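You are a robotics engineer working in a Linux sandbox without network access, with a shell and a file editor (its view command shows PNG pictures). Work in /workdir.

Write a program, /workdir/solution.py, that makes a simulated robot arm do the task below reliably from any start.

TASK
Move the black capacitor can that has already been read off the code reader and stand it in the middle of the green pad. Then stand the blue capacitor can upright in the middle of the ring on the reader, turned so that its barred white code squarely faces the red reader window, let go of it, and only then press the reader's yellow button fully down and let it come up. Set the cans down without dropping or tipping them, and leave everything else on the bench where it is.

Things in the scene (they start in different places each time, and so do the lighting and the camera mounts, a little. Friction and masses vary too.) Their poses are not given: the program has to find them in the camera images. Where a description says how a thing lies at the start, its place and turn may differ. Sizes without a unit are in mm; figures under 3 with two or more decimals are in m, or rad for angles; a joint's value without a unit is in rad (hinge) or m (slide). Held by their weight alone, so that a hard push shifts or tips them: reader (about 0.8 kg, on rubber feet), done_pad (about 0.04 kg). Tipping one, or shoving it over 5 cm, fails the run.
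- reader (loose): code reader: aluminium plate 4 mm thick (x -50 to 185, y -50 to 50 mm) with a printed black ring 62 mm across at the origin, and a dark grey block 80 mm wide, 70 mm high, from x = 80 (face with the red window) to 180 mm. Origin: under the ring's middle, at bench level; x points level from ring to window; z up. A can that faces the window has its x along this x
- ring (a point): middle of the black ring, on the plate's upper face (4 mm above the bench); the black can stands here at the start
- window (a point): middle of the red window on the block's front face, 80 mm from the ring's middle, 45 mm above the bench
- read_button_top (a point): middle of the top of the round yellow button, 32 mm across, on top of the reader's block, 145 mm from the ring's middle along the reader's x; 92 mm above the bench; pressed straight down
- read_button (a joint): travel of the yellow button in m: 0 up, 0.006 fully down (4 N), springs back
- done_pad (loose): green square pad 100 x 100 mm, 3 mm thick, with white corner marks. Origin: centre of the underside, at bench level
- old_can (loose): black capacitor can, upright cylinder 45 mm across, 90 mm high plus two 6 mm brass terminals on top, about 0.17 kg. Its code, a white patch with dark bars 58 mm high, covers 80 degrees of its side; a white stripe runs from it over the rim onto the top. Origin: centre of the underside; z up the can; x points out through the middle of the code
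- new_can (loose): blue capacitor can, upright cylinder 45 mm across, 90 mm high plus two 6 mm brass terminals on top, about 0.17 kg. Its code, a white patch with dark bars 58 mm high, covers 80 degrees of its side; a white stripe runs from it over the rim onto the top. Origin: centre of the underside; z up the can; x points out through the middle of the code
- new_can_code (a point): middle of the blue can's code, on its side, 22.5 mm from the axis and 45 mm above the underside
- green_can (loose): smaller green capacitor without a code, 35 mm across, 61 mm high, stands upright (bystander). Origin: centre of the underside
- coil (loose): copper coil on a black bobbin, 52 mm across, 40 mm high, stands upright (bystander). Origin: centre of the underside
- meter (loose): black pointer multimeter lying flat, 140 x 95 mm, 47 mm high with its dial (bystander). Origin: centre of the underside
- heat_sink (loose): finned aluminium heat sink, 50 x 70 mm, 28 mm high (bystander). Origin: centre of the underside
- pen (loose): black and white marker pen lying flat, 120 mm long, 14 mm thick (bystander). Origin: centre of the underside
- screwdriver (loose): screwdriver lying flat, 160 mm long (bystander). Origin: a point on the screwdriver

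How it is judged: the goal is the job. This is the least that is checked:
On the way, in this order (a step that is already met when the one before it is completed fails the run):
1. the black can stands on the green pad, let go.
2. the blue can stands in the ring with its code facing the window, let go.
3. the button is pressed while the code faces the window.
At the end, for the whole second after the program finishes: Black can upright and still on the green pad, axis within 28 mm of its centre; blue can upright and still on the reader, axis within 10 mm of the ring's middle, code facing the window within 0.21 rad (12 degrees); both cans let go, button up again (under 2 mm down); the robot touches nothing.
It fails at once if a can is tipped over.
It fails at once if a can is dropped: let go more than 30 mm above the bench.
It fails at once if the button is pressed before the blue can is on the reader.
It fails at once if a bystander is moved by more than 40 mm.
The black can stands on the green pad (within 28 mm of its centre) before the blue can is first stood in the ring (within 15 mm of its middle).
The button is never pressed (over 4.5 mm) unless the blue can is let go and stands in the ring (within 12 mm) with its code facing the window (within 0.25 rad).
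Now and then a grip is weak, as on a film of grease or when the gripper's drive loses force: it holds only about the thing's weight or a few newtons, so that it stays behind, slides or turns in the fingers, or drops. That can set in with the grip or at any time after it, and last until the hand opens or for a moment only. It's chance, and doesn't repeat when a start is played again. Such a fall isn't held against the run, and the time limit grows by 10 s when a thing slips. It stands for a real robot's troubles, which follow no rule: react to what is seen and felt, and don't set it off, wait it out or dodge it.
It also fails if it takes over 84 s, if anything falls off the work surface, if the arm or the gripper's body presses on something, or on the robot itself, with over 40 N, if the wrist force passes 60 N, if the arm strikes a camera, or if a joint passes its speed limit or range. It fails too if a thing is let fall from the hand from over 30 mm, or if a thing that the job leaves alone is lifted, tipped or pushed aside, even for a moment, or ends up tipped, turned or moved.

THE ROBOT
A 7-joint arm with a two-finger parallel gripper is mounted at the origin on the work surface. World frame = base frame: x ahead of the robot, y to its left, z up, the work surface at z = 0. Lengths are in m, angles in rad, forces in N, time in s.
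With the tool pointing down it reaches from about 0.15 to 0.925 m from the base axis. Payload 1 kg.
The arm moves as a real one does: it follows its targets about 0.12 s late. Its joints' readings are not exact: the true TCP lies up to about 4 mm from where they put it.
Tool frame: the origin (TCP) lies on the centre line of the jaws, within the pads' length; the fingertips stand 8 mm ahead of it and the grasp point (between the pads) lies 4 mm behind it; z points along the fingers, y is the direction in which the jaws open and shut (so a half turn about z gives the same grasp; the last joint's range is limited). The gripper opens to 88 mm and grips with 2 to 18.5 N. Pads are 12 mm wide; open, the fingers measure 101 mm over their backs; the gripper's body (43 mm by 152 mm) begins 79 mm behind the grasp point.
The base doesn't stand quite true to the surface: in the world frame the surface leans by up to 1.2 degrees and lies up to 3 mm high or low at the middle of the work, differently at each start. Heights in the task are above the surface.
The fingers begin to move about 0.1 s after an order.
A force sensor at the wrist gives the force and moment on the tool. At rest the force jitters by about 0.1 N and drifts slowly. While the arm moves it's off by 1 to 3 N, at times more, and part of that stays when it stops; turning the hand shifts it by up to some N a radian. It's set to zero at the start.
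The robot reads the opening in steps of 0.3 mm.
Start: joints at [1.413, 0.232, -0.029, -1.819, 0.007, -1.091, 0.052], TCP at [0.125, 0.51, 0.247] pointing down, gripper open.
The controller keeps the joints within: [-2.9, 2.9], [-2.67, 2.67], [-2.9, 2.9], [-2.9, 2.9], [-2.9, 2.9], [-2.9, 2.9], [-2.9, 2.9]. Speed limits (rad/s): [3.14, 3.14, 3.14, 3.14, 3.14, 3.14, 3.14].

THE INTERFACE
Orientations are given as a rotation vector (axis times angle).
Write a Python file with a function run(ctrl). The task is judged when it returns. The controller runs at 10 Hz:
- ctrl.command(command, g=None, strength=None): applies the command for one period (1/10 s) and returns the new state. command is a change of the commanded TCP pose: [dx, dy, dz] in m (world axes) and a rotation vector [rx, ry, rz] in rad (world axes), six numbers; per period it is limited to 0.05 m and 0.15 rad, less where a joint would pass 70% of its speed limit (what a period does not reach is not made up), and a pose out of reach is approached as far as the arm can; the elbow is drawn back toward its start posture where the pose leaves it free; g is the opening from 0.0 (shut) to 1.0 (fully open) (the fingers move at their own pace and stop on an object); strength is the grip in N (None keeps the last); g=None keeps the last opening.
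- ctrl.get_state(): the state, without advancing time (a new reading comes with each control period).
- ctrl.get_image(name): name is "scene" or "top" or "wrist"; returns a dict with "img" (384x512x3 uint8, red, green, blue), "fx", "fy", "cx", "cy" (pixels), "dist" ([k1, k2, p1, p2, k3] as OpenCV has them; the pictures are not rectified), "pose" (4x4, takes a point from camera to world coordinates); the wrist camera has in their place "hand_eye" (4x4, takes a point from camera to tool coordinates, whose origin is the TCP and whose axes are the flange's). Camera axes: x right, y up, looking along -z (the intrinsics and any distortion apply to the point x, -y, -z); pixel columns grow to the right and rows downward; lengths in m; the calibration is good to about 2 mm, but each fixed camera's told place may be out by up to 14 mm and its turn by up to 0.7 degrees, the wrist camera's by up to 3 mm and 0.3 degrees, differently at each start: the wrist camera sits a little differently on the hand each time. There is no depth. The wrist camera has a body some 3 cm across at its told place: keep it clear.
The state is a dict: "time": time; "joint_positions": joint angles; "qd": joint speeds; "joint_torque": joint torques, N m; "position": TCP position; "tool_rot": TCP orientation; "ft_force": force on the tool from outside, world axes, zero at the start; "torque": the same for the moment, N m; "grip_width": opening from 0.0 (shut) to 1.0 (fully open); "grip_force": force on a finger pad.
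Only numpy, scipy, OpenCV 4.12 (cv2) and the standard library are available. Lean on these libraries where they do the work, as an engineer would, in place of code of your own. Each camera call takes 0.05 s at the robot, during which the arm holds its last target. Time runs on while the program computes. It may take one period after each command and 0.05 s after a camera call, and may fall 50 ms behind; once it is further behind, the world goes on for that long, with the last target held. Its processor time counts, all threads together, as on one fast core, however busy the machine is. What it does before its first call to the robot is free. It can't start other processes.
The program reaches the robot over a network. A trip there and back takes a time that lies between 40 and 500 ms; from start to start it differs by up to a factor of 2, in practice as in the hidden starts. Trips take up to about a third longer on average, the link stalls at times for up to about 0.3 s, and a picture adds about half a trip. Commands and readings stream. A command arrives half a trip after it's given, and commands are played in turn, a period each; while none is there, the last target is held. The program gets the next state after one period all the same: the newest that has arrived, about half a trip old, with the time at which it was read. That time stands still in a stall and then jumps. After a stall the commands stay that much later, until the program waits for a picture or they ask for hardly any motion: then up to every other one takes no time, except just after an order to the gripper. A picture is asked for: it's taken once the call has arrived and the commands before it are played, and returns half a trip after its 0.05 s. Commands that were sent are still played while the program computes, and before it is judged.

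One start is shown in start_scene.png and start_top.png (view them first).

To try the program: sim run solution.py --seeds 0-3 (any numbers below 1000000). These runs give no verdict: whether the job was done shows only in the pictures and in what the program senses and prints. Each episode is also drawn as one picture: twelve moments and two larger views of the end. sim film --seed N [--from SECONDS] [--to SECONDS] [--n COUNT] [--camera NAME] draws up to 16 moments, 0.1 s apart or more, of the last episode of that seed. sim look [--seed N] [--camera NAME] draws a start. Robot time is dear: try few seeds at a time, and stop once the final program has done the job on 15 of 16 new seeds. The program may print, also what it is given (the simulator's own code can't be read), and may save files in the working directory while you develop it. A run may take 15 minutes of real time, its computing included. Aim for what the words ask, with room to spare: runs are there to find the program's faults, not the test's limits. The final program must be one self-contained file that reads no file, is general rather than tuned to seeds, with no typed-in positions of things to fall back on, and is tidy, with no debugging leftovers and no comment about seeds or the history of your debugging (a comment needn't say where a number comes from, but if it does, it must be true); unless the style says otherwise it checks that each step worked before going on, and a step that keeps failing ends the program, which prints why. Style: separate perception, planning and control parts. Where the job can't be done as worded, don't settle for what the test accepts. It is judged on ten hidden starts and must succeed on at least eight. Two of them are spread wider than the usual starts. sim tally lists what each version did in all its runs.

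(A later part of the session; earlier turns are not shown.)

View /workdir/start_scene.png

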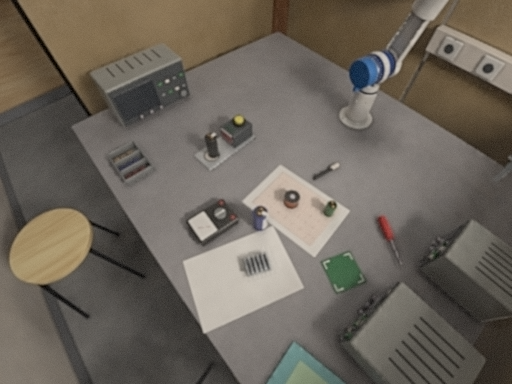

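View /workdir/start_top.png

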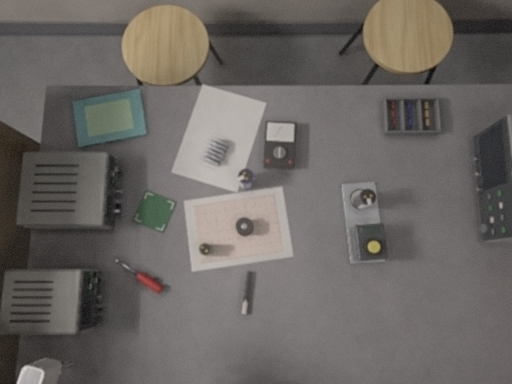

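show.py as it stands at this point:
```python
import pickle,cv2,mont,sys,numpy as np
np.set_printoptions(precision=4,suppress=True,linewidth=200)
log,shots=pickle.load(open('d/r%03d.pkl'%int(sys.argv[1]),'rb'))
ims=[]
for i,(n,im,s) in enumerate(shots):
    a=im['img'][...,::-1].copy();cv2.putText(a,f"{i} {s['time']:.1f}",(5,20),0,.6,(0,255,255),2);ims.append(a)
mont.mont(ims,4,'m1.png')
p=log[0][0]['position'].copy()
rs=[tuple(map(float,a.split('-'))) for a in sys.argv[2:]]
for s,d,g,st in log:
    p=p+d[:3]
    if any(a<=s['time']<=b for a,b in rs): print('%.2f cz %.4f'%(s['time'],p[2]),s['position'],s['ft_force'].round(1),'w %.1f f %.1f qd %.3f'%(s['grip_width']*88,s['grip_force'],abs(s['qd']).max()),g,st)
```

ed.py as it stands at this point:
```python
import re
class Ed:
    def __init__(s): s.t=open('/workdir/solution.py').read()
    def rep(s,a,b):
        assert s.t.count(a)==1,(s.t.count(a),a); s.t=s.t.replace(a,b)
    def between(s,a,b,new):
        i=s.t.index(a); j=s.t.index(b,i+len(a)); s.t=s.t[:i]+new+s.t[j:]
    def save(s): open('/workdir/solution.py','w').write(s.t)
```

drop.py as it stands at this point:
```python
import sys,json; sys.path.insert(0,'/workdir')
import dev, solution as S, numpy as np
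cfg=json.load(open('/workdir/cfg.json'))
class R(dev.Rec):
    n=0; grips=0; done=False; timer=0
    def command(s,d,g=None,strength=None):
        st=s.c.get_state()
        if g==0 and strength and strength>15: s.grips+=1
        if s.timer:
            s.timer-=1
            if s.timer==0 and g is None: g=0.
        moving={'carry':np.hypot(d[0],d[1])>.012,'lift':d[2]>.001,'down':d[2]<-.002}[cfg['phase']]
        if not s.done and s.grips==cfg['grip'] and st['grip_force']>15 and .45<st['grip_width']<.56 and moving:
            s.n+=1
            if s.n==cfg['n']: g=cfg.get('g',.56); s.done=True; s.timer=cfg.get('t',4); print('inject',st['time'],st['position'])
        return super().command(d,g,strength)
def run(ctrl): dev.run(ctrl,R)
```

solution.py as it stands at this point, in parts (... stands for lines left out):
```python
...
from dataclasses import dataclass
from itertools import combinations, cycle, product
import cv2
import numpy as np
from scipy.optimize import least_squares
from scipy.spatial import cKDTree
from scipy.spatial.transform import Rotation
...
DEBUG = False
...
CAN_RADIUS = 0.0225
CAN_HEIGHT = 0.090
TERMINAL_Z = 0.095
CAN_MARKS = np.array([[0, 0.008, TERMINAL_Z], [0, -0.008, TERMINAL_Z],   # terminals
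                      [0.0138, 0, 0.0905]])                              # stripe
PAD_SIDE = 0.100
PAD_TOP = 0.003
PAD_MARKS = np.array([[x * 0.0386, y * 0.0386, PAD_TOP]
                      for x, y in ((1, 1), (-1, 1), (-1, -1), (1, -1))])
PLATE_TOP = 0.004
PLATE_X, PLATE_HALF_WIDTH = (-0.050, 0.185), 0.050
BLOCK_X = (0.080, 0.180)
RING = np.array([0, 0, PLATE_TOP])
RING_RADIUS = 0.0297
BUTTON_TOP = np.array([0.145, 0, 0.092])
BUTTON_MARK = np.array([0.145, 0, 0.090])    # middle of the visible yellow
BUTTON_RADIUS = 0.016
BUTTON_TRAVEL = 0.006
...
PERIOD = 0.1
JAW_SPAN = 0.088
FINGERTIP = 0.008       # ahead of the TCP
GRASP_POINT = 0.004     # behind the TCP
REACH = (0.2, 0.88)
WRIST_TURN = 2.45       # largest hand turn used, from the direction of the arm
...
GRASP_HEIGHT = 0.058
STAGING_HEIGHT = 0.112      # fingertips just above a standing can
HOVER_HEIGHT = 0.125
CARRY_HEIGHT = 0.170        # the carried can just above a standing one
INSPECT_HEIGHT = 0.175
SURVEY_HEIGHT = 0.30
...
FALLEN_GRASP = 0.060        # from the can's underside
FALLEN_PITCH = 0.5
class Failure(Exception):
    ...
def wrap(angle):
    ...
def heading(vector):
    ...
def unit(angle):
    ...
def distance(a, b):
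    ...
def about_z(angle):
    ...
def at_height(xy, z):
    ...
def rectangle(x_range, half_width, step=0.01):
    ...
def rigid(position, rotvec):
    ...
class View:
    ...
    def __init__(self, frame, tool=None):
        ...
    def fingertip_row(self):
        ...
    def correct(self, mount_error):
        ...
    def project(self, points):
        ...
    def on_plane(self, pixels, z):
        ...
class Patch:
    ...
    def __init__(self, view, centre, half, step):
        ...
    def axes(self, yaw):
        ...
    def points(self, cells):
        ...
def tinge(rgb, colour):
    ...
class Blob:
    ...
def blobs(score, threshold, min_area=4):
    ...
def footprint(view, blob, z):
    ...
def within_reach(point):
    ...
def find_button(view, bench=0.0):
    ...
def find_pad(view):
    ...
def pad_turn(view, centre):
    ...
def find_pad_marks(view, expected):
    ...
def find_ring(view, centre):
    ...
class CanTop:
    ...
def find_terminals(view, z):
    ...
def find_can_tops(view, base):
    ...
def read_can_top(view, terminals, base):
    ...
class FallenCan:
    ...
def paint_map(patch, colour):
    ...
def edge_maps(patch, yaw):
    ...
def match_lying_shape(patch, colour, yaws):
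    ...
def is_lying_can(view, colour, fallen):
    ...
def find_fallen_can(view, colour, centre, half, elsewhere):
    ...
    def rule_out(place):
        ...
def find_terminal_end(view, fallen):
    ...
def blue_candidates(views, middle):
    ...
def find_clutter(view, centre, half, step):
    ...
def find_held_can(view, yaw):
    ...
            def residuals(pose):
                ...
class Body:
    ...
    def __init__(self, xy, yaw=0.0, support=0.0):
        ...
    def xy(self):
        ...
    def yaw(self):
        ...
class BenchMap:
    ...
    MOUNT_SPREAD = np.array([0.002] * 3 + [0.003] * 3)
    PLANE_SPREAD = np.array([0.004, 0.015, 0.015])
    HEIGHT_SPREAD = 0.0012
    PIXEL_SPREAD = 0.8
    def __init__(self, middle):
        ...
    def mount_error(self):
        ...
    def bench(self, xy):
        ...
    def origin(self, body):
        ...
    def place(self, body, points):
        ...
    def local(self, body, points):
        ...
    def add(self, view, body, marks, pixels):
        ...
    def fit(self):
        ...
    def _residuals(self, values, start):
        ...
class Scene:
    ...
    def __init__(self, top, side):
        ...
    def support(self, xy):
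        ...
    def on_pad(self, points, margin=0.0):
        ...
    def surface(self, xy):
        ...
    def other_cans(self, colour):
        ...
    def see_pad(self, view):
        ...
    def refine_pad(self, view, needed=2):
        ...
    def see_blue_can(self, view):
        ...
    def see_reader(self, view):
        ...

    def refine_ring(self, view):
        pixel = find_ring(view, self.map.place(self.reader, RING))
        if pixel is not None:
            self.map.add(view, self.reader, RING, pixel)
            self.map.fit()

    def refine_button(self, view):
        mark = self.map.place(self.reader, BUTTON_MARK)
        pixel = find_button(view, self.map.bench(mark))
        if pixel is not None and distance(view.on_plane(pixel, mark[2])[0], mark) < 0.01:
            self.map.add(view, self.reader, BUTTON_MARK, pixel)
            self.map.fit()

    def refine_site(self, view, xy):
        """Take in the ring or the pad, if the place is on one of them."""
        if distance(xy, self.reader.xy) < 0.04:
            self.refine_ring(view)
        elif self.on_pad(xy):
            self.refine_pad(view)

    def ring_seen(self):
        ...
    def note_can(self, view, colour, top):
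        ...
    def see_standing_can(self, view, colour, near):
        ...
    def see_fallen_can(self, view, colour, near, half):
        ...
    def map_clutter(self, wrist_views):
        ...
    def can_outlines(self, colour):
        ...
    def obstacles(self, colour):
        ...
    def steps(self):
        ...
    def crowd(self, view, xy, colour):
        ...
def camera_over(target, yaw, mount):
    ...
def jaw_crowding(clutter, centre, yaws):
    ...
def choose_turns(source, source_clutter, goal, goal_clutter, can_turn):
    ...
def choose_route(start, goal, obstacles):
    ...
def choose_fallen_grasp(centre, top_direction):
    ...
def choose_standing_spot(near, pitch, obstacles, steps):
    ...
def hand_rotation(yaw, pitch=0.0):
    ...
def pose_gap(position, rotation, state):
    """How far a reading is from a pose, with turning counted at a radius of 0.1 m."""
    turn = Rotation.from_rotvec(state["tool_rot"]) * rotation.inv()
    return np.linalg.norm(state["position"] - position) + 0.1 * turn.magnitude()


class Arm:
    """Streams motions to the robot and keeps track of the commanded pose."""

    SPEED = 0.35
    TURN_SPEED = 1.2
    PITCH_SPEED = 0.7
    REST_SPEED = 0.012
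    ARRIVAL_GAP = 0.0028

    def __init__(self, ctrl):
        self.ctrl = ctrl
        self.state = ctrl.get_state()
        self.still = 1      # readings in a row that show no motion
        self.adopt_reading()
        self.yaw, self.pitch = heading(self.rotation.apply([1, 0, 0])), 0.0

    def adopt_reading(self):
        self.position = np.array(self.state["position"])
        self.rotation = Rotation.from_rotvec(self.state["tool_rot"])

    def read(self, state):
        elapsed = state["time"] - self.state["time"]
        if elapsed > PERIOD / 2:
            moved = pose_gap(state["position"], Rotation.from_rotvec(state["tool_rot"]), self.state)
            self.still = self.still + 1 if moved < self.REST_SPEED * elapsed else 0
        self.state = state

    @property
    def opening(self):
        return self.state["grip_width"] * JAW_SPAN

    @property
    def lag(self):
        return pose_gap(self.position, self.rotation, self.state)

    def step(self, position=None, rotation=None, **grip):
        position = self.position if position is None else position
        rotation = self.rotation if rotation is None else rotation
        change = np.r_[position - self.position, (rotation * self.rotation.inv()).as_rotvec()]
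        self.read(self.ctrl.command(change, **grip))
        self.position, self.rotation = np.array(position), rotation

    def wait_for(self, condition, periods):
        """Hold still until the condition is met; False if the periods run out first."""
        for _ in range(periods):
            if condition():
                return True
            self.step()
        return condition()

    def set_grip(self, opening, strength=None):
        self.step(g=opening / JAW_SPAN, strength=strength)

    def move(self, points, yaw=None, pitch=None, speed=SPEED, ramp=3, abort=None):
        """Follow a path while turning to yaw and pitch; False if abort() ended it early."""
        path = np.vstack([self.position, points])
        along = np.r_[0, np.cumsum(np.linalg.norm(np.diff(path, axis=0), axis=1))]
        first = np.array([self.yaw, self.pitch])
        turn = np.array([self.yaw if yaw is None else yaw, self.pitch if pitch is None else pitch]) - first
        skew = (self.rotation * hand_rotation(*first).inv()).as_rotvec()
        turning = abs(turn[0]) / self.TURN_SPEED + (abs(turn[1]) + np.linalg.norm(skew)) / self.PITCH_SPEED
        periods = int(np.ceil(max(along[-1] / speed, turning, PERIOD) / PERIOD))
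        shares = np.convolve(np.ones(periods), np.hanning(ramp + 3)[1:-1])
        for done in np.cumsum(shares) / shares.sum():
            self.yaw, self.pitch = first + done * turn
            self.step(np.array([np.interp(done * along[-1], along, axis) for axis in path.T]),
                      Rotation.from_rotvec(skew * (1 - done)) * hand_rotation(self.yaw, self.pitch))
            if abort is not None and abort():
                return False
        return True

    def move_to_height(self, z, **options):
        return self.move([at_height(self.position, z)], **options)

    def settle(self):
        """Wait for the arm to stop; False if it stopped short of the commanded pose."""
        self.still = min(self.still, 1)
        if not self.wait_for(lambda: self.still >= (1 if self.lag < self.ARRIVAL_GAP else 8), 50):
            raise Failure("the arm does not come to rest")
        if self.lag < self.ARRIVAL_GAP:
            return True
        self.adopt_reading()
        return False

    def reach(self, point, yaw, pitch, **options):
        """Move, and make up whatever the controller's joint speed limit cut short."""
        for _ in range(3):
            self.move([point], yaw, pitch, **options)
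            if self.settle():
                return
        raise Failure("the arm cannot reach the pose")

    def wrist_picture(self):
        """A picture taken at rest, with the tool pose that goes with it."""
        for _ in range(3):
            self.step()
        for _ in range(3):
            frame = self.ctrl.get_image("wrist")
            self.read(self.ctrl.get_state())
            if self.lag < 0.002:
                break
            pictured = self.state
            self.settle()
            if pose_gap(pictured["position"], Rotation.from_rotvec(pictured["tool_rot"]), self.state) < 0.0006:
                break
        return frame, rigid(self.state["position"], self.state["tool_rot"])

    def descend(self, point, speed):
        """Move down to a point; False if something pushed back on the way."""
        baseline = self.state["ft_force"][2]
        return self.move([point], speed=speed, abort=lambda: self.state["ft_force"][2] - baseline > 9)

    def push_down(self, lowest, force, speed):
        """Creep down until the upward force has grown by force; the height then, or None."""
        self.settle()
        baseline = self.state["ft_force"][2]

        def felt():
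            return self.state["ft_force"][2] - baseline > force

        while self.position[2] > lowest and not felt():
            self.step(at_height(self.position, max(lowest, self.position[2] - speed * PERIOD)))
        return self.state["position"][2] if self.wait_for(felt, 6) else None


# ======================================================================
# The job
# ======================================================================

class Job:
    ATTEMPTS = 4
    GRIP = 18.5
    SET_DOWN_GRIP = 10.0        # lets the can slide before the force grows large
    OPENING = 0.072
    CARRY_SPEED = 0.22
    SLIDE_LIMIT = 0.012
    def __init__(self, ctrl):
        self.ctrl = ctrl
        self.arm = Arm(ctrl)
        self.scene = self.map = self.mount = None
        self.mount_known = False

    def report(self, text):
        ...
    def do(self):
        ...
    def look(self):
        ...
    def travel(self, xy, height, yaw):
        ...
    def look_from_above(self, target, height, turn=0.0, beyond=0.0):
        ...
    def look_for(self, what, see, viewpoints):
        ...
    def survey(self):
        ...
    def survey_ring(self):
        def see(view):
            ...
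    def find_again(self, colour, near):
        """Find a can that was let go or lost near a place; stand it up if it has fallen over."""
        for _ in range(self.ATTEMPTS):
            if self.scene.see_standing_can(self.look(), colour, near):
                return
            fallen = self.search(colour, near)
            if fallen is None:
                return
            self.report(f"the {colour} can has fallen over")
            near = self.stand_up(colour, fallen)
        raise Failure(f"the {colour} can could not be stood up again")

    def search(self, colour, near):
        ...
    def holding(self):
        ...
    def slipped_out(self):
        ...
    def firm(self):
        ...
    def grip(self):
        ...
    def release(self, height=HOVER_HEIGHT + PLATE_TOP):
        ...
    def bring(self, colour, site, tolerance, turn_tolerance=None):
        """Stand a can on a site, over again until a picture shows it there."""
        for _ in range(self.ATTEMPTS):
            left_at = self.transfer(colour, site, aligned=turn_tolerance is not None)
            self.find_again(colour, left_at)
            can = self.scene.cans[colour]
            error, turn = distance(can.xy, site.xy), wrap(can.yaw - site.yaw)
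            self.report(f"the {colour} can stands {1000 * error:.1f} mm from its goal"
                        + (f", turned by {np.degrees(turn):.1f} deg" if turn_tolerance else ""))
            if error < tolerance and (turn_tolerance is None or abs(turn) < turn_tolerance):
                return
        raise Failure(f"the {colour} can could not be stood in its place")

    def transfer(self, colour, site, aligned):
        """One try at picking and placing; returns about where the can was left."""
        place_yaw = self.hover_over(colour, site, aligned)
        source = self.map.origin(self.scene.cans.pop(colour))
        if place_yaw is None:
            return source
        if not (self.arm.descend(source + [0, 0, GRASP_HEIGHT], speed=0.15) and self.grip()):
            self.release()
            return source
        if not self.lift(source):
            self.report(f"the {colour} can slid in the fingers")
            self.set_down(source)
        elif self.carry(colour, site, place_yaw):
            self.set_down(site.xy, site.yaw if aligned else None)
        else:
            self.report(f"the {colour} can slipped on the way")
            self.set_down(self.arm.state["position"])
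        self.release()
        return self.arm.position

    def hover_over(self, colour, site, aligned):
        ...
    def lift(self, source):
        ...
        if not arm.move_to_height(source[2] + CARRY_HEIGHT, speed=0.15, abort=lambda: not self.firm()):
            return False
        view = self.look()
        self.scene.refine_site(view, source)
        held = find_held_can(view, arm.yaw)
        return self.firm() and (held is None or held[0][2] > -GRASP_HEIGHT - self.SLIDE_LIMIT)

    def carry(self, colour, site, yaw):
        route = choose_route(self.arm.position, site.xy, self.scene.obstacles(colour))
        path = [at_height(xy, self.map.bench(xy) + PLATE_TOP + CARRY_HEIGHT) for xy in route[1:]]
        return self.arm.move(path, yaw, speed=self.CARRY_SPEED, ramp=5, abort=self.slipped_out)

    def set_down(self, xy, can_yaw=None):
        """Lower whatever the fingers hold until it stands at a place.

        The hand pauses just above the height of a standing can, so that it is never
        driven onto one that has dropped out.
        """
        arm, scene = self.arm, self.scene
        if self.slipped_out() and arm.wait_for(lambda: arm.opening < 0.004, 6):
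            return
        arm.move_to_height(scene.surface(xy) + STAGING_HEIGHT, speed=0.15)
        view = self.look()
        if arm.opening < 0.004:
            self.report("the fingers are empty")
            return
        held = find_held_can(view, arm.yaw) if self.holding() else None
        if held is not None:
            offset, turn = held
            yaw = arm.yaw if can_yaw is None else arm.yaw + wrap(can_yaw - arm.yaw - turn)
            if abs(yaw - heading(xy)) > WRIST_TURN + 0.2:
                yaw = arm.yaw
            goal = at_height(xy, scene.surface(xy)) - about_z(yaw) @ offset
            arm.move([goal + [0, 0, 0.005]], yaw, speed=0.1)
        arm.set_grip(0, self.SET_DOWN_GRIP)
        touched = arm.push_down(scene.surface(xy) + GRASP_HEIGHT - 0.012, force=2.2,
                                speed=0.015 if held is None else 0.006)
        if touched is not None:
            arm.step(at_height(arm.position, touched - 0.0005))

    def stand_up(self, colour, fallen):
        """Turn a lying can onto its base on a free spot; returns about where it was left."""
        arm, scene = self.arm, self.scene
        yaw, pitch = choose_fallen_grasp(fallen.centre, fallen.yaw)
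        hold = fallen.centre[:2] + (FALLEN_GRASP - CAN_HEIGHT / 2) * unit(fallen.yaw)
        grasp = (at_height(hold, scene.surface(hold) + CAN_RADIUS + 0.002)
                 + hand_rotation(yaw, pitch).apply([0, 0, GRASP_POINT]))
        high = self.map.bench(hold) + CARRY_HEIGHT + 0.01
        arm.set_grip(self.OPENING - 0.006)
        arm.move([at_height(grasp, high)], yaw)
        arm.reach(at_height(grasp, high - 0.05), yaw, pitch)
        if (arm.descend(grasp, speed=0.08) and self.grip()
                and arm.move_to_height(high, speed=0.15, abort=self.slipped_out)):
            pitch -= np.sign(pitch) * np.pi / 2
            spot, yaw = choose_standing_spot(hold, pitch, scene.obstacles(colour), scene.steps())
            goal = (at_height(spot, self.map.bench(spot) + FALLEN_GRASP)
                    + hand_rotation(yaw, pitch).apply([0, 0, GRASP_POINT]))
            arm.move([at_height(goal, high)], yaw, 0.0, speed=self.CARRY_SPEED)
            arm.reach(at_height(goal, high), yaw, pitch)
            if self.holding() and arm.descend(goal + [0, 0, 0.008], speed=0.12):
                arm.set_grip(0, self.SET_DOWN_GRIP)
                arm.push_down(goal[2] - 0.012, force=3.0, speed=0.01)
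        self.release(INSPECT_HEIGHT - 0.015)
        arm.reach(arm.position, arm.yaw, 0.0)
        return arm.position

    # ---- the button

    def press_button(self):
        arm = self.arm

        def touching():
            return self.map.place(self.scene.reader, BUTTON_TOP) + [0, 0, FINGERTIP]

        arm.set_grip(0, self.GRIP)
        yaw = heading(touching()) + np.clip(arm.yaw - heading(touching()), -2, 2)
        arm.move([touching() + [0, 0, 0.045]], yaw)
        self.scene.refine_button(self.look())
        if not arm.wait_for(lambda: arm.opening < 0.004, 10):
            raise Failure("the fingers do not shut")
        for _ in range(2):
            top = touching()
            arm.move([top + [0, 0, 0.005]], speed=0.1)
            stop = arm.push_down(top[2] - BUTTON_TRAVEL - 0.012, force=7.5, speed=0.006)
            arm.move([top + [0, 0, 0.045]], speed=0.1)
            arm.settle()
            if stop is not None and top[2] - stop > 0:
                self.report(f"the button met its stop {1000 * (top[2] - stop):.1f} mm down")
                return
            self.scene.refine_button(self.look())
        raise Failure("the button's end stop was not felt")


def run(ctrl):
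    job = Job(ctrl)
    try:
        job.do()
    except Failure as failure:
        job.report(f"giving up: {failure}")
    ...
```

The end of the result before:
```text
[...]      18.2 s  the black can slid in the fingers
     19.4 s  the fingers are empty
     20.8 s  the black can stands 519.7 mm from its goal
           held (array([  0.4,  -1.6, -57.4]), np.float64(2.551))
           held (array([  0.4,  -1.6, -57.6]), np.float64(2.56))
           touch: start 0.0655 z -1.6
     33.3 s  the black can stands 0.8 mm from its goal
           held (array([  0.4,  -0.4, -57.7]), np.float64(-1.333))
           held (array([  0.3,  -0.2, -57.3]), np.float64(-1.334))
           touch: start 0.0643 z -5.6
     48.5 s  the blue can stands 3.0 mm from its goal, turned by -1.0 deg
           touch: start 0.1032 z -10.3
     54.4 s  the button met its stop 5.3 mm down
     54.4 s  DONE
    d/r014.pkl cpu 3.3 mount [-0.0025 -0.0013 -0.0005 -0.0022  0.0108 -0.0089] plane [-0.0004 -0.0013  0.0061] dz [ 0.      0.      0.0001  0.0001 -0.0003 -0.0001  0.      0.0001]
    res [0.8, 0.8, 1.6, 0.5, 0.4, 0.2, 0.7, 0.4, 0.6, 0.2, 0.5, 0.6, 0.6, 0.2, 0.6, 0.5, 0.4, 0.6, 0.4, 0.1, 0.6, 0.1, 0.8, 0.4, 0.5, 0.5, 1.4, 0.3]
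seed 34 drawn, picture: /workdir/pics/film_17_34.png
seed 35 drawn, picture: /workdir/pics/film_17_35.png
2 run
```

```bash
cd /workdir; python3 show.py 13 10.2-12.6;echo; python3 show.py 14 10.8-12.2 17.4-18.8; python3 - <<'E'
import pickle,cv2,numpy as np,solution as S,mont
from scipy.spatial.transform import Rotation as Ro
ims=[]
for r in (12,11):
    log,shots=pickle.load(open('d/r%03d.pkl'%r,'rb'))
    for n,im,s in shots[-5:]:
        v=S.View(im,S.rigid(s['position'],s['tool_rot']))
        b=s['position'][2]-.058 if s['grip_force']>5 else .004
        T=S.find_can_tops(v,b);print(r,s['time'],'tool',round(S.heading(v.tool[:3,0]),3),[(t.colour,round(t.yaw,3),round(S.heading(v.on_plane(t.pixels[2],b+.0905)[0]-t.centre),3)) for t in T])
        ims.append(im['img'][...,::-1])
    print([(round(s['time'],1),round(S.heading(Ro.from_rotvec(s['tool_rot']).apply([1,0,0])),3),round(s['grip_width']*88)) for s,*_ in log if shots[-3][2]['time']<s['time']<shots[-2][2]['time']][::3])
mont.mont([ims[i] for i in(2,3,4,7,8,9)],3,'m1.png')
E
```

View /workdir/m1.png

```text
10.22 cz 0.0821 [ 0.4832 -0.1977  0.1051] [ 0.2  1.  -0.4] w 72.2 f 0.0 qd 0.268 None None
10.32 cz 0.0707 [ 0.4829 -0.1974  0.0915] [ 0.1 -0.2  0.7] w 72.2 f 0.0 qd 0.280 None None
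10.42 cz 0.0640 [ 0.4828 -0.1972  0.0787] [-0.6  0.8 -0.1] w 72.2 f 0.0 qd 0.245 None None
10.51 cz 0.0622 [ 0.4827 -0.197   0.0696] [-0.2  0.7 -0.1] w 72.2 f 0.0 qd 0.171 None None
10.61 cz 0.0622 [ 0.4827 -0.1968  0.064 ] [0.  0.1 0.2] w 72.2 f 0.0 qd 0.077 None None
10.72 cz 0.0622 [ 0.4831 -0.197   0.0625] [0.4 0.3 0.3] w 72.2 f 0.0 qd 0.031 0.0 18.5
10.82 cz 0.0622 [ 0.4833 -0.197   0.0622] [ 0.2  0.2 -0.1] w 69.8 f 0.0 qd 0.030 None None
10.92 cz 0.0622 [ 0.4832 -0.197   0.0618] [0.3 0.2 0.1] w 54.9 f 0.0 qd 0.031 None None
11.01 cz 0.0622 [ 0.4832 -0.1969  0.0616] [-0.2  0.4  1.3] w 44.6 f 18.5 qd 0.029 None None
11.12 cz 0.0641 [ 0.4831 -0.1969  0.0617] [ 0.2  0.2 -0.1] w 44.6 f 18.5 qd 0.028 None None
11.22 cz 0.0711 [ 0.4831 -0.1969  0.0621] [-0.1  0.5 -0.1] w 44.2 f 12.1 qd 0.028 None None
11.32 cz 0.0732 [ 0.4822 -0.1966  0.0649] [ 0.2  0.3 -1.2] w 44.2 f 11.7 qd 0.108 None None
11.42 cz 0.0807 [ 0.4818 -0.1966  0.0697] [-0.1  0.8 -1.1] w 44.2 f 11.7 qd 0.072 None None
11.52 cz 0.0936 [ 0.4821 -0.1966  0.0744] [-0.3  0.6 -1.4] w 44.2 f 11.7 qd 0.130 None None
11.60 cz 0.1065 [ 0.4822 -0.1966  0.081 ] [-0.2  0.3 -1.3] w 44.2 f 11.7 qd 0.217 None None
11.72 cz 0.1140 [ 0.4829 -0.197   0.0952] [-0.4  0.1 -1.3] w 43.9 f 11.7 qd 0.266 None None
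11.82 cz 0.1161 [ 0.4843 -0.1975  0.1075] [ 0.2 -0.  -0.7] w 12.3 f 0.0 qd 0.203 None None
11.92 cz 0.1161 [ 0.484  -0.1974  0.1141] [ 0.1  0.1 -0.1] w 1.7 f 0.0 qd 0.093 None None
12.02 cz 0.1161 [ 0.4835 -0.1971  0.116 ] [ 0.1  0.1 -0.1] w 0.3 f 0.0 qd 0.028 None None
12.11 cz 0.1161 [ 0.4833 -0.197   0.116 ] [ 0.2  0.3 -0.3] w 0.3 f 0.0 qd 0.023 None None
12.38 cz 0.1161 [ 0.4835 -0.1971  0.1162] [ 0.2  0.1 -0.2] w 0.3 f 0.0 qd 0.004 0.8181818181818181 None
12.47 cz 0.1161 [ 0.4836 -0.1972  0.1163] [0.1 0.2 0. ] w 2.7 f 0.0 qd 0.015 None None
12.58 cz 0.1161 [ 0.4838 -0.1972  0.1164] [0.1 0.2 0. ] w 19.3 f 0.0 qd 0.020 None None

10.88 cz 0.0643 [ 0.5003 -0.219   0.0767] [-0.8  0.4 -0.7] w 72.2 f 0.0 qd 0.214 None None
10.97 cz 0.0625 [ 0.5001 -0.2189  0.0684] [-0.1 -0.1 -0.3] w 72.2 f 0.0 qd 0.141 None None
11.07 cz 0.0625 [ 0.5002 -0.2188  0.0639] [-0.4  0.2 -0.1] w 72.2 f 0.0 qd 0.064 None None
11.18 cz 0.0625 [ 0.5005 -0.219   0.0628] [-0.2  0.2  0.1] w 72.2 f 0.0 qd 0.036 0.0 18.5
11.28 cz 0.0625 [ 0.5006 -0.219   0.0624] [-0.3  0.3 -0.1] w 69.8 f 0.0 qd 0.034 None None
11.38 cz 0.0625 [ 0.5005 -0.219   0.062 ] [-0.3  0.3  0.2] w 53.2 f 0.0 qd 0.033 None None
11.47 cz 0.0625 [ 0.5006 -0.2189  0.0618] [-0.2  0.   0.1] w 44.2 f 18.5 qd 0.030 None None
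11.57 cz 0.0644 [ 0.5005 -0.2189  0.0618] [-0.3  0.3 -0.3] w 44.2 f 18.5 qd 0.031 None None
11.68 cz 0.0714 [ 0.5002 -0.2187  0.0623] [-0.6  0.2 -0.9] w 44.6 f 9.6 qd 0.032 None None
11.77 cz 0.0730 [ 0.4995 -0.2187  0.0651] [-0.9  0.1 -1.2] w 44.6 f 8.5 qd 0.110 None None
11.87 cz 0.0786 [ 0.4993 -0.2187  0.07  ] [-0.2  0.6 -0.9] w 44.6 f 8.4 qd 0.065 None None
11.98 cz 0.0884 [ 0.4997 -0.2186  0.0746] [ 0.1 -0.3 -1.6] w 44.6 f 8.4 qd 0.109 None None
12.07 cz 0.0996 [ 0.4998 -0.2187  0.0801] [-0.6  0.  -1.7] w 44.6 f 8.4 qd 0.168 None None
12.18 cz 0.1094 [ 0.5002 -0.2189  0.0908] [-0.4  0.7 -1.4] w 44.2 f 8.4 qd 0.214 None None
17.42 cz 0.0621 [ 0.4988 -0.2219  0.0781] [-0.4  0.9  0. ] w 72.2 f 0.0 qd 0.249 None None
17.52 cz 0.0602 [ 0.4985 -0.2219  0.0677] [-0.1  0.3 -0.5] w 72.2 f 0.0 qd 0.169 None None
17.62 cz 0.0602 [ 0.4985 -0.2219  0.0621] [-0.1 -0.  -0.4] w 72.2 f 0.0 qd 0.077 None None
17.73 cz 0.0602 [ 0.4988 -0.222   0.0605] [-0.4  0.1 -0.2] w 72.2 f 0.0 qd 0.018 0.0 18.5
17.82 cz 0.0602 [ 0.4991 -0.2221  0.0605] [-0.4  0.3  0. ] w 69.8 f 0.0 qd 0.006 None None
17.93 cz 0.0602 [ 0.4992 -0.222   0.0604] [-0.3  0.3  0.1] w 53.2 f 0.0 qd 0.006 None None
18.02 cz 0.0602 [ 0.4992 -0.222   0.0604] [-0.3  0.3  0.7] w 44.6 f 18.5 qd 0.002 None None
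18.12 cz 0.0622 [ 0.4992 -0.222   0.0604] [-0.4  0.6  0.5] w 44.6 f 18.5 qd 0.008 None None
18.22 cz 0.0692 [ 0.4989 -0.2219  0.0603] [-0.1  0.4 -0.4] w 44.2 f 7.9 qd 0.009 None None
18.31 cz 0.0708 [ 0.4976 -0.2215  0.0621] [-0.2  0.4 -1.1] w 44.2 f 7.3 qd 0.107 None None
18.43 cz 0.0765 [ 0.4974 -0.2214  0.0676] [ 0.   0.4 -0.8] w 44.2 f 7.3 qd 0.067 None None
18.51 cz 0.0864 [ 0.4977 -0.2215  0.0711] [-0.   0.1 -1. ] w 44.2 f 7.3 qd 0.099 None None
18.62 cz 0.0979 [ 0.498  -0.2216  0.0792] [-0.2  0.2 -1.1] w 44.2 f 7.3 qd 0.182 None None
18.72 cz 0.1078 [ 0.4986 -0.2219  0.0887] [-0.5  0.2 -0.6] w 44.2 f 7.3 qd 0.219 None None
12 23.0083 tool -1.256 [('blue', np.float64(1.362), np.float64(1.388))]
12 26.0 tool -1.257 [('blue', np.float64(1.355), np.float64(1.382))]
12 29.65 tool 0.681 [('blue', np.float64(-2.988), np.float64(-2.945))]
12 34.1833 tool 0.674 [('blue', np.float64(-3.078), np.float64(-3.052))]
12 35.6417 tool 0.674 []
[(29.7, np.float64(0.682), 45), (30.1, np.float64(0.681), 45), (30.4, np.float64(0.679), 45), (30.6, np.float64(0.675), 45), (30.9, np.float64(0.674), 44), (31.2, np.float64(0.674), 44), (31.6, np.float64(0.674), 44), (31.9, np.float64(0.674), 44), (32.1, np.float64(0.674), 44), (32.5, np.float64(0.674), 44), (32.8, np.float64(0.674), 48), (33.0, np.float64(0.674), 72), (33.4, np.float64(0.674), 72), (33.6, np.float64(0.674), 72)]
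11 25.225 tool -0.013 [('blue', np.float64(-3.061), np.float64(-3.06))]
11 28.1833 tool -0.013 [('blue', np.float64(-3.057), np.float64(-3.066))]
11 31.9917 tool -0.226 [('blue', np.float64(3.021), np.float64(3.015))]
11 36.725 tool -0.243 [('blue', np.float64(3.075), np.float64(3.068))]
11 38.3167 tool -0.242 []
[(32.1, np.float64(-0.226), 45), (32.4, np.float64(-0.228), 45), (32.7, np.float64(-0.237), 45), (32.9, np.float64(-0.242), 45), (33.3, np.float64(-0.243), 45), (33.6, np.float64(-0.243), 45), (33.9, np.float64(-0.243), 45), (34.2, np.float64(-0.243), 45), (34.5, np.float64(-0.243), 45), (34.8, np.float64(-0.243), 45), (35.1, np.float64(-0.243), 45), (35.4, np.float64(-0.242), 72), (35.7, np.float64(-0.243), 72), (36.0, np.float64(-0.243), 72), (36.1, np.float64(-0.243), 72)]
```

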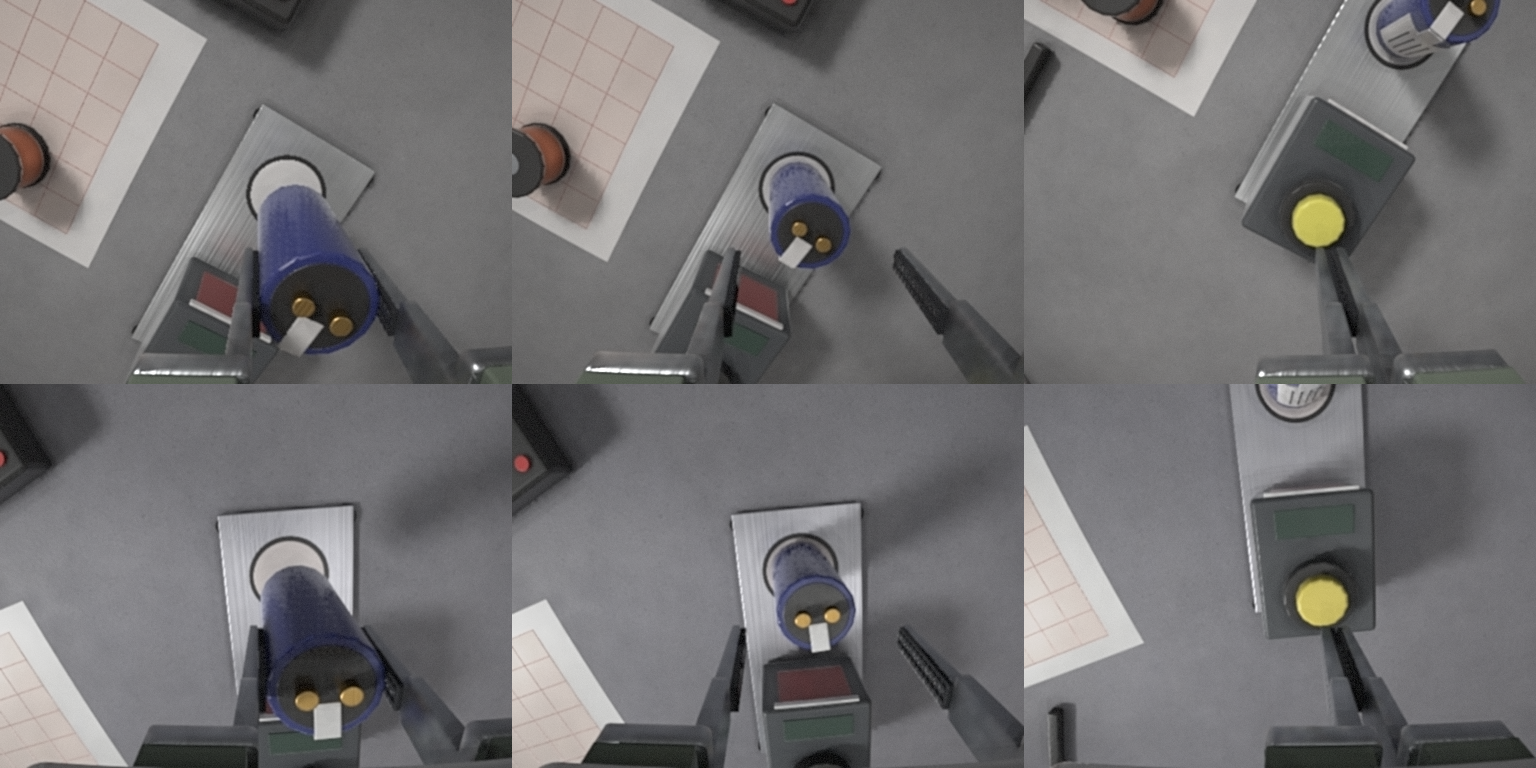

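```bash
cd /workdir; python3 - <<'E'
import pickle,numpy as np
np.set_printoptions(precision=4,suppress=True,linewidth=200)
for r,a,b in ((12,31.4,33.3),(11,33.9,35.8),(9,31.2,32.8)):
    log,shots=pickle.load(open('d/r%03d.pkl'%r,'rb'));print()
    for s,d,g,st in log:
        if a<s['time']<b: print('%.2f'%s['time'],'%.4f'%d[2],s['position'],s['ft_force'].round(1),s['torque'].round(3),'w %.1f %.1f'%(88*s['grip_width'],s['grip_force']),g)
E
sim film --seed 26 --from 31.9 --to 33.4 --n 16 --camera wrist
```

```text

31.45 -0.0006 [ 0.5792 -0.105   0.0671] [-0.1 -0.2 -1.2] [ 0.002 -0.007  0.002] w 44.2 10.0 None
31.55 -0.0006 [ 0.5794 -0.105   0.0666] [-0.2 -0.2 -1.3] [-0.006  0.01   0.016] w 44.2 10.0 None
31.65 -0.0006 [ 0.5795 -0.105   0.066 ] [-0.1  0.1 -1.4] [ 0.003  0.005 -0.006] w 44.2 10.0 None
31.75 -0.0006 [ 0.5796 -0.105   0.0654] [-0.1 -0.3 -1.3] [-0.006  0.003  0.009] w 44.2 10.0 None
31.85 -0.0006 [ 0.5796 -0.105   0.0649] [ 0.1 -0.2 -1.2] [-0.007 -0.001 -0.008] w 44.2 10.0 None
31.95 -0.0006 [ 0.5796 -0.105   0.0643] [ 0.4  0.1 -1.5] [ 0.003 -0.007 -0.002] w 44.2 10.0 None
32.04 -0.0006 [ 0.5796 -0.105   0.0637] [ 0.1  0.2 -1.3] [-0.012 -0.006  0.003] w 44.2 10.0 None
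32.15 -0.0006 [ 0.5797 -0.105   0.0632] [ 0.1  0.1 -0.3] [0.039 0.002 0.018] w 44.2 10.0 None
32.25 -0.0006 [ 0.5801 -0.1049  0.063 ] [-0.7  0.4  1.6] [0.058 0.108 0.009] w 44.2 10.0 None
32.35 0.0023 [ 0.5803 -0.105   0.0627] [-0.6  0.3  1.9] [ 0.081  0.092 -0.001] w 44.2 10.0 None
32.45 0.0000 [ 0.5804 -0.105   0.062 ] [-0.6  0.4  1.8] [ 0.077  0.086 -0.001] w 44.2 10.0 0.8181818181818181
32.55 0.0000 [ 0.5804 -0.105   0.0613] [-0.4  0.5  2. ] [ 0.075  0.029 -0.   ] w 44.2 10.0 None
32.63 0.0000 [ 0.5804 -0.105   0.0612] [-0.1  0.3  1.3] [ 0.05  -0.022 -0.007] w 44.2 10.0 None
32.75 0.0000 [ 0.5794 -0.1051  0.0612] [-0.4  0.1 -0.1] [ 0.007  0.021 -0.002] w 48.2 0.0 None
32.84 0.0000 [ 0.5791 -0.1052  0.0612] [0.1 0.  0.1] [ 0.004 -0.006 -0.005] w 63.2 0.0 None
32.95 0.0023 [ 0.579  -0.1051  0.0613] [-0.1 -0.  -0. ] [ 0.005 -0.004 -0.006] w 71.2 0.0 None
33.04 0.0085 [ 0.5791 -0.105   0.0617] [ 0.1 -0.2  0.4] [-0.015  0.004  0.005] w 71.8 0.0 None
33.15 0.0146 [ 0.5794 -0.105   0.0621] [-0.1 -0.1 -0. ] [-0.001 -0.003  0.002] w 71.8 0.0 None
33.25 0.0170 [ 0.5793 -0.105   0.0634] [ 0.1 -0.2 -0.1] [ 0.007 -0.013  0.006] w 72.2 0.0 None

33.97 -0.0006 [ 0.6052 -0.2067  0.0656] [-0.9 -0.3 -2.2] [0.01  0.01  0.006] w 44.6 10.0 None
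34.08 -0.0006 [ 0.6053 -0.2067  0.0653] [-0.9 -0.2 -2.1] [-0.009  0.035 -0.001] w 44.6 10.0 None
34.19 -0.0006 [ 0.6053 -0.2067  0.0645] [-1.1 -0.6 -2.3] [-0.013  0.02   0.001] w 44.6 10.0 None
34.27 -0.0006 [ 0.6052 -0.2067  0.0638] [-0.7 -0.2 -2.3] [-0.011  0.028 -0.005] w 44.6 10.0 None
34.39 -0.0006 [ 0.6051 -0.2067  0.0628] [-0.8 -0.3 -2.4] [-0.     0.027  0.004] w 44.6 10.0 None
34.49 -0.0006 [ 0.6051 -0.2067  0.0621] [-0.7  0.  -1.3] [ 0.016  0.022 -0.002] w 44.6 10.0 None
34.58 -0.0006 [ 0.6053 -0.2067  0.0621] [-1.1  0.3  0.2] [ 0.082  0.081 -0.005] w 44.6 10.0 None
34.68 0.0026 [ 0.6057 -0.2071  0.0619] [-1.7 -0.4  1.4] [0.062 0.116 0.011] w 44.6 10.0 None
34.79 0.0000 [ 0.606  -0.2076  0.0616] [-1.4 -0.4  3.2] [0.023 0.114 0.   ] w 44.6 10.0 0.8181818181818181
34.90 0.0000 [ 0.6063 -0.2076  0.061 ] [-0.7 -0.6  3.7] [ 0.019  0.012 -0.018] w 44.6 10.0 None
34.99 0.0000 [ 0.6064 -0.2074  0.0607] [-0.3 -0.9  3.9] [-0.024 -0.036 -0.005] w 44.6 10.0 None
35.08 0.0000 [ 0.606  -0.2071  0.0606] [ 0.1 -0.5  2.9] [-0.036 -0.136 -0.021] w 44.6 10.0 None
35.17 0.0000 [ 0.6044 -0.2061  0.0596] [-0.9 -0.2  0.1] [ 0.005  0.016 -0.   ] w 53.2 0.0 None
35.29 0.0000 [ 0.604  -0.2059  0.0595] [-0.9 -0.4 -0.1] [-0.009  0.037 -0.01 ] w 69.8 0.0 None
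35.40 0.0023 [ 0.6041 -0.2061  0.0601] [-0.7 -0.2 -0.2] [-0.004  0.03  -0.006] w 71.8 0.0 None
35.49 0.0085 [ 0.6042 -0.2063  0.0605] [-0.6 -0.1 -0. ] [ 0.002  0.036 -0.002] w 71.8 0.0 None
35.59 0.0146 [ 0.6044 -0.2064  0.0609] [-0.5 -0.3 -0. ] [ 0.002  0.02  -0.014] w 71.8 0.0 None
35.69 0.0170 [ 0.6043 -0.2064  0.0614] [-0.9 -0.3 -0.2] [0.007 0.013 0.005] w 72.2 0.0 None
35.79 0.0146 [ 0.6039 -0.2063  0.0642] [-1.5 -0.3 -0.7] [-0.007  0.042  0.004] w 72.2 0.0 None

31.29 -0.0006 [ 0.5909 -0.0895  0.0688] [-0.2 -0.2 -2.2] [ 0.004 -0.027 -0.014] w 44.6 10.0 None
31.40 -0.0006 [ 0.591  -0.0895  0.0684] [-0.4 -0.1 -2.4] [ 0.008 -0.022 -0.016] w 44.6 10.0 None
31.50 -0.0006 [ 0.591  -0.0896  0.068 ] [-0.3 -0.3 -2.1] [-0.002 -0.008 -0.013] w 44.6 10.0 None
31.60 -0.0006 [ 0.5911 -0.0896  0.0675] [-0.2 -0.3 -2.1] [ 0.005 -0.002 -0.004] w 44.6 10.0 None
31.67 -0.0006 [ 0.591  -0.0896  0.067 ] [-0.3 -0.2 -2. ] [ 0.014 -0.012 -0.009] w 44.6 10.0 None
31.80 -0.0006 [ 0.5909 -0.0895  0.0659] [-0.  -0.4 -2.2] [ 0.009 -0.014 -0.012] w 44.6 10.0 None
31.90 -0.0006 [ 0.5909 -0.0896  0.0655] [-0.4 -0.2 -0.2] [ 0.071  0.035 -0.008] w 44.6 10.0 None
32.00 -0.0006 [ 0.5913 -0.0897  0.0655] [-0.9  0.1  1.6] [0.095 0.139 0.006] w 44.6 10.0 None
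32.10 0.0024 [ 0.5917 -0.0898  0.0655] [-1.4  0.2  4.4] [0.177 0.226 0.025] w 44.6 10.0 None
32.20 0.0000 [ 0.5919 -0.0899  0.0654] [-2.   0.3  6.9] [0.234 0.319 0.018] w 44.6 10.0 0.8181818181818181
32.30 0.0000 [ 0.5919 -0.0899  0.0654] [-1.5  0.2  5.2] [0.186 0.218 0.023] w 44.6 10.0 None
32.40 0.0000 [ 0.5915 -0.0897  0.065 ] [-0.6 -0.   0.4] [ 0.018 -0.015 -0.009] w 52.2 0.0 None
32.49 0.0000 [ 0.5908 -0.0895  0.0646] [-0.3 -0.3  0.3] [ 0.011 -0.014 -0.006] w 66.8 0.0 None
32.60 0.0023 [ 0.5907 -0.0895  0.0646] [-0.1 -0.4  0.1] [ 0.01  -0.01  -0.008] w 71.5 0.0 None
32.70 0.0083 [ 0.5907 -0.0895  0.0651] [-0.2 -0.1 -0.2] [ 0.009 -0.012 -0.001] w 71.8 0.0 None
picture: /workdir/pics/part_2_26.png
```

```bash
cd /workdir; python3 - <<'E'
from ed import Ed
e=Ed()
e.rep("    SET_DOWN_GRIP = 10.0        # lets the can slide before the force grows large\n","")
e.rep("    ATTEMPTS = 4","    ATTEMPTS = 6")
e.rep("x * 0.0386, y * 0.0386","x * 0.0384, y * 0.0384")
e.rep("                arm.set_grip(0, self.SET_DOWN_GRIP)\n","")
e.rep('''        if not self.lift(source):
            self.report(f"the {colour} can slid in the fingers")
            self.set_down(source)
''','''        if not self.lift(source):
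            self.report(f"the grip on the {colour} can is weak")
            self.put_back(source)
''')
e.rep('''    def carry(self''','''    def put_back(self, source):
        """Undo a lift. While the pads still overlap the can, the hand can go straight back."""
        if self.arm.position[2] - source[2] < GRASP_HEIGHT + 0.03:
            self.arm.move_to_height(source[2] + GRASP_HEIGHT, speed=0.08)
            self.arm.settle()
        else:
            self.set_down(source)

    def carry(self''')
e.between("        held = find_held_can(view, arm.yaw) if","        if touched is not None",'''        held = find_held_can(view, arm.yaw) if self.holding() else None
        if held is None:
            touched = arm.push_down(scene.surface(xy) + GRASP_HEIGHT - 0.012, force=2.5, speed=0.015)
        else:
            scene.refine_site(view, xy)
            offset, turn = held
            yaw = arm.yaw if can_yaw is None else arm.yaw + wrap(can_yaw - arm.yaw - turn)
            if abs(yaw - heading(xy)) > WRIST_TURN + 0.2:
                yaw = arm.yaw
            goal = at_height(xy, scene.surface(xy)) - about_z(yaw) @ offset
            arm.move([goal + [0, 0, 0.006]], yaw, speed=0.1)
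            touched = arm.push_down(goal[2] - 0.01, force=2.2, speed=0.006)
''')
e.rep("        for _ in range(self.ATTEMPTS):\n            left_at","        for attempt in range(self.ATTEMPTS):\n            left_at")
e.rep('''            if error < tolerance and (turn_tolerance is None or abs(turn) < turn_tolerance):
''','''            slack = 1.0 if attempt < 2 else 1.3
            if error < slack * tolerance and (turn_tolerance is None or abs(turn) < slack * turn_tolerance):
''')
e.between("    def refine_button","    def refine_site",'''    def see_button(self, view):
        """Where the view puts the button, taken to be up; None if it is not at its place."""
        mark = self.map.place(self.reader, BUTTON_MARK)
        pixel = find_button(view, self.map.bench(mark))
        if pixel is None:
            return None
        place = view.on_plane(pixel, mark[2])[0]
        return place if distance(place, mark) < 0.012 else None

''')
e.between("    def press_button","def run(",'''    def press_button(self):
        arm, scene = self.arm, self.scene
        top = self.map.place(scene.reader, BUTTON_TOP) + [0, 0, FINGERTIP]
        above = top + [0, 0, 0.045]
        arm.set_grip(0, self.GRIP)
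        arm.move([above], heading(top) + np.clip(arm.yaw - heading(top), -2, 2))
        before = scene.see_button(self.look())
        if not arm.wait_for(lambda: arm.opening < 0.004, 10):
            raise Failure("the fingers do not shut")
        for _ in range(2):
            arm.move([top + [0, 0, 0.005]], speed=0.1)
            stop = arm.push_down(top[2] - BUTTON_TRAVEL - 0.012, force=7.5, speed=0.006)
            arm.move([above], speed=0.1)
            arm.settle()
            if stop is not None and stop < top[2]:
                break
        else:
            raise Failure("the button's end stop was not felt")
        self.report(f"the button met its stop {1000 * (top[2] - stop):.1f} mm down")
        # The camera looks at a slant, so a button that stayed down would seem shifted.
        after = scene.see_button(self.look())
        if before is None or after is None or distance(before, after) > 0.002:
            raise Failure("the button is not seen to be up again")


''')
e.rep("self.scene = self.map = self.mount = None","self.scene = self.map = self.mount = None")
e.save()
E
echo '{"grip":2,"phase":"carry","n":7}' > cfg.json; sim run drop.py --seeds 35-38 | grep -v '^  *held\|^  *res'
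```

```text
seed 35: ran (72.79 s, 1.31 s of it while the program computed)
  peaks (forces smoothed over 0.04 s; joint_speed as a share of its limit): {'wrist_N': 14.79, 'joint_speed': 0.4}
  printed:
           touch: start 0.0691 z -4.0
     20.7 s  the black can stands 1.0 mm from its goal
    inject 28.0667 [0.3878 0.2556 0.1753]
     28.5 s  the blue can slipped on the way
     32.8 s  the blue can has fallen over
           touch: start 0.0683 z -8.0
     50.3 s  the blue can stands 434.8 mm from its goal, turned by 33.9 deg
           touch: start 0.0665 z -6.4
     65.2 s  the blue can stands 1.2 mm from its goal, turned by 0.4 deg
           touch: start 0.1036 z -10.6
     71.0 s  the button met its stop 5.6 mm down
     71.5 s  DONE
    d/r017.pkl cpu 2.6 mount [-0.0027 -0.0016 -0.0005 -0.0039  0.011  -0.0052] plane [-0.0001  0.0006  0.0063] dz [ 0.0003 -0.0001 -0.     -0.0002  0.0001 -0.0002  0.0001]
seed 36: ran (80.14 s, 1.76 s of it while the program computed)
  peaks (forces smoothed over 0.04 s; joint_speed as a share of its limit): {'wrist_N': 12.91, 'joint_speed': 0.39}
  printed:
           touch: start 0.0675 z -4.9
     20.6 s  the black can stands 1.7 mm from its goal
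    inject 27.6417 [ 0.5561 -0.0174  0.1788]
     28.2 s  the blue can slipped on the way
     38.8 s  the blue can has fallen over
           touch: start 0.0683 z -6.9
     59.3 s  the blue can stands 118.2 mm from its goal, turned by -142.5 deg
           touch: start 0.0721 z -6.4
     72.9 s  the blue can stands 3.0 mm from its goal, turned by 0.5 deg
           touch: start 0.1081 z -8.3
     78.3 s  the button met its stop 3.3 mm down
     78.8 s  DONE
    d/r018.pkl cpu 3.0 mount [-0.0024  0.0002  0.0005 -0.0056  0.0072 -0.0106] plane [ 0.0017  0.0003 -0.0051] dz [ 0.0003 -0.0007  0.0001  0.0004  0.      0.     -0.    ]
seed 37: ran (43.39 s, 0.85 s of it while the program computed)
  peaks (forces smoothed over 0.04 s; joint_speed as a share of its limit): {'wrist_N': 15.77, 'joint_speed': 0.37}
  printed:
           touch: start 0.0606 z -4.7
     20.1 s  the black can stands 1.1 mm from its goal
           touch: start 0.0695 z -6.4
     35.7 s  the blue can stands 2.6 mm from its goal, turned by 0.3 deg
           touch: start 0.1075 z -10.6
     41.6 s  the button met its stop 5.6 mm down
     42.0 s  DONE
    d/r015.pkl cpu 1.6 mount [-0.0002 -0.0006 -0.0008 -0.0046  0.0037 -0.0076] plane [-0.0022 -0.0031 -0.0279] dz [-0.0003 -0.0002  0.0001  0.0003 -0.     -0.0001]
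seed 38: ran (51.68 s, 0.91 s of it while the program computed)
  peaks (forces smoothed over 0.04 s; joint_speed as a share of its limit): {'wrist_N': 18.34, 'joint_speed': 0.38}
  printed:
           touch: start 0.1147 z -53.0
     22.7 s  the black can stands 3.5 mm from its goal
    inject 29.2417 [ 0.6028 -0.0344  0.1789]
     29.6 s  the blue can slipped on the way
     31.6 s  the blue can stands 106.7 mm from its goal, turned by -22.9 deg
           touch: start 0.0732 z -5.7
     43.6 s  the blue can stands 1.5 mm from its goal, turned by 0.5 deg
           touch: start 0.1112 z -14.0
     49.9 s  the button met its stop 9.0 mm down
     50.4 s  DONE
    d/r016.pkl cpu 1.8 mount [-0.0011 -0.0015  0.0003 -0.0034  0.004  -0.0096] plane [ 0.0031  0.0011 -0.0159] dz [-0.0001 -0.0001 -0.0002  0.0003  0.0001  0.      0.0003]
seed 35 drawn, picture: /workdir/pics/film_21_35.png
seed 36 drawn, picture: /workdir/pics/film_21_36.png
seed 37 drawn, picture: /workdir/pics/film_21_37.png
seed 38 drawn, picture: /workdir/pics/film_21_38.png
4 run
```

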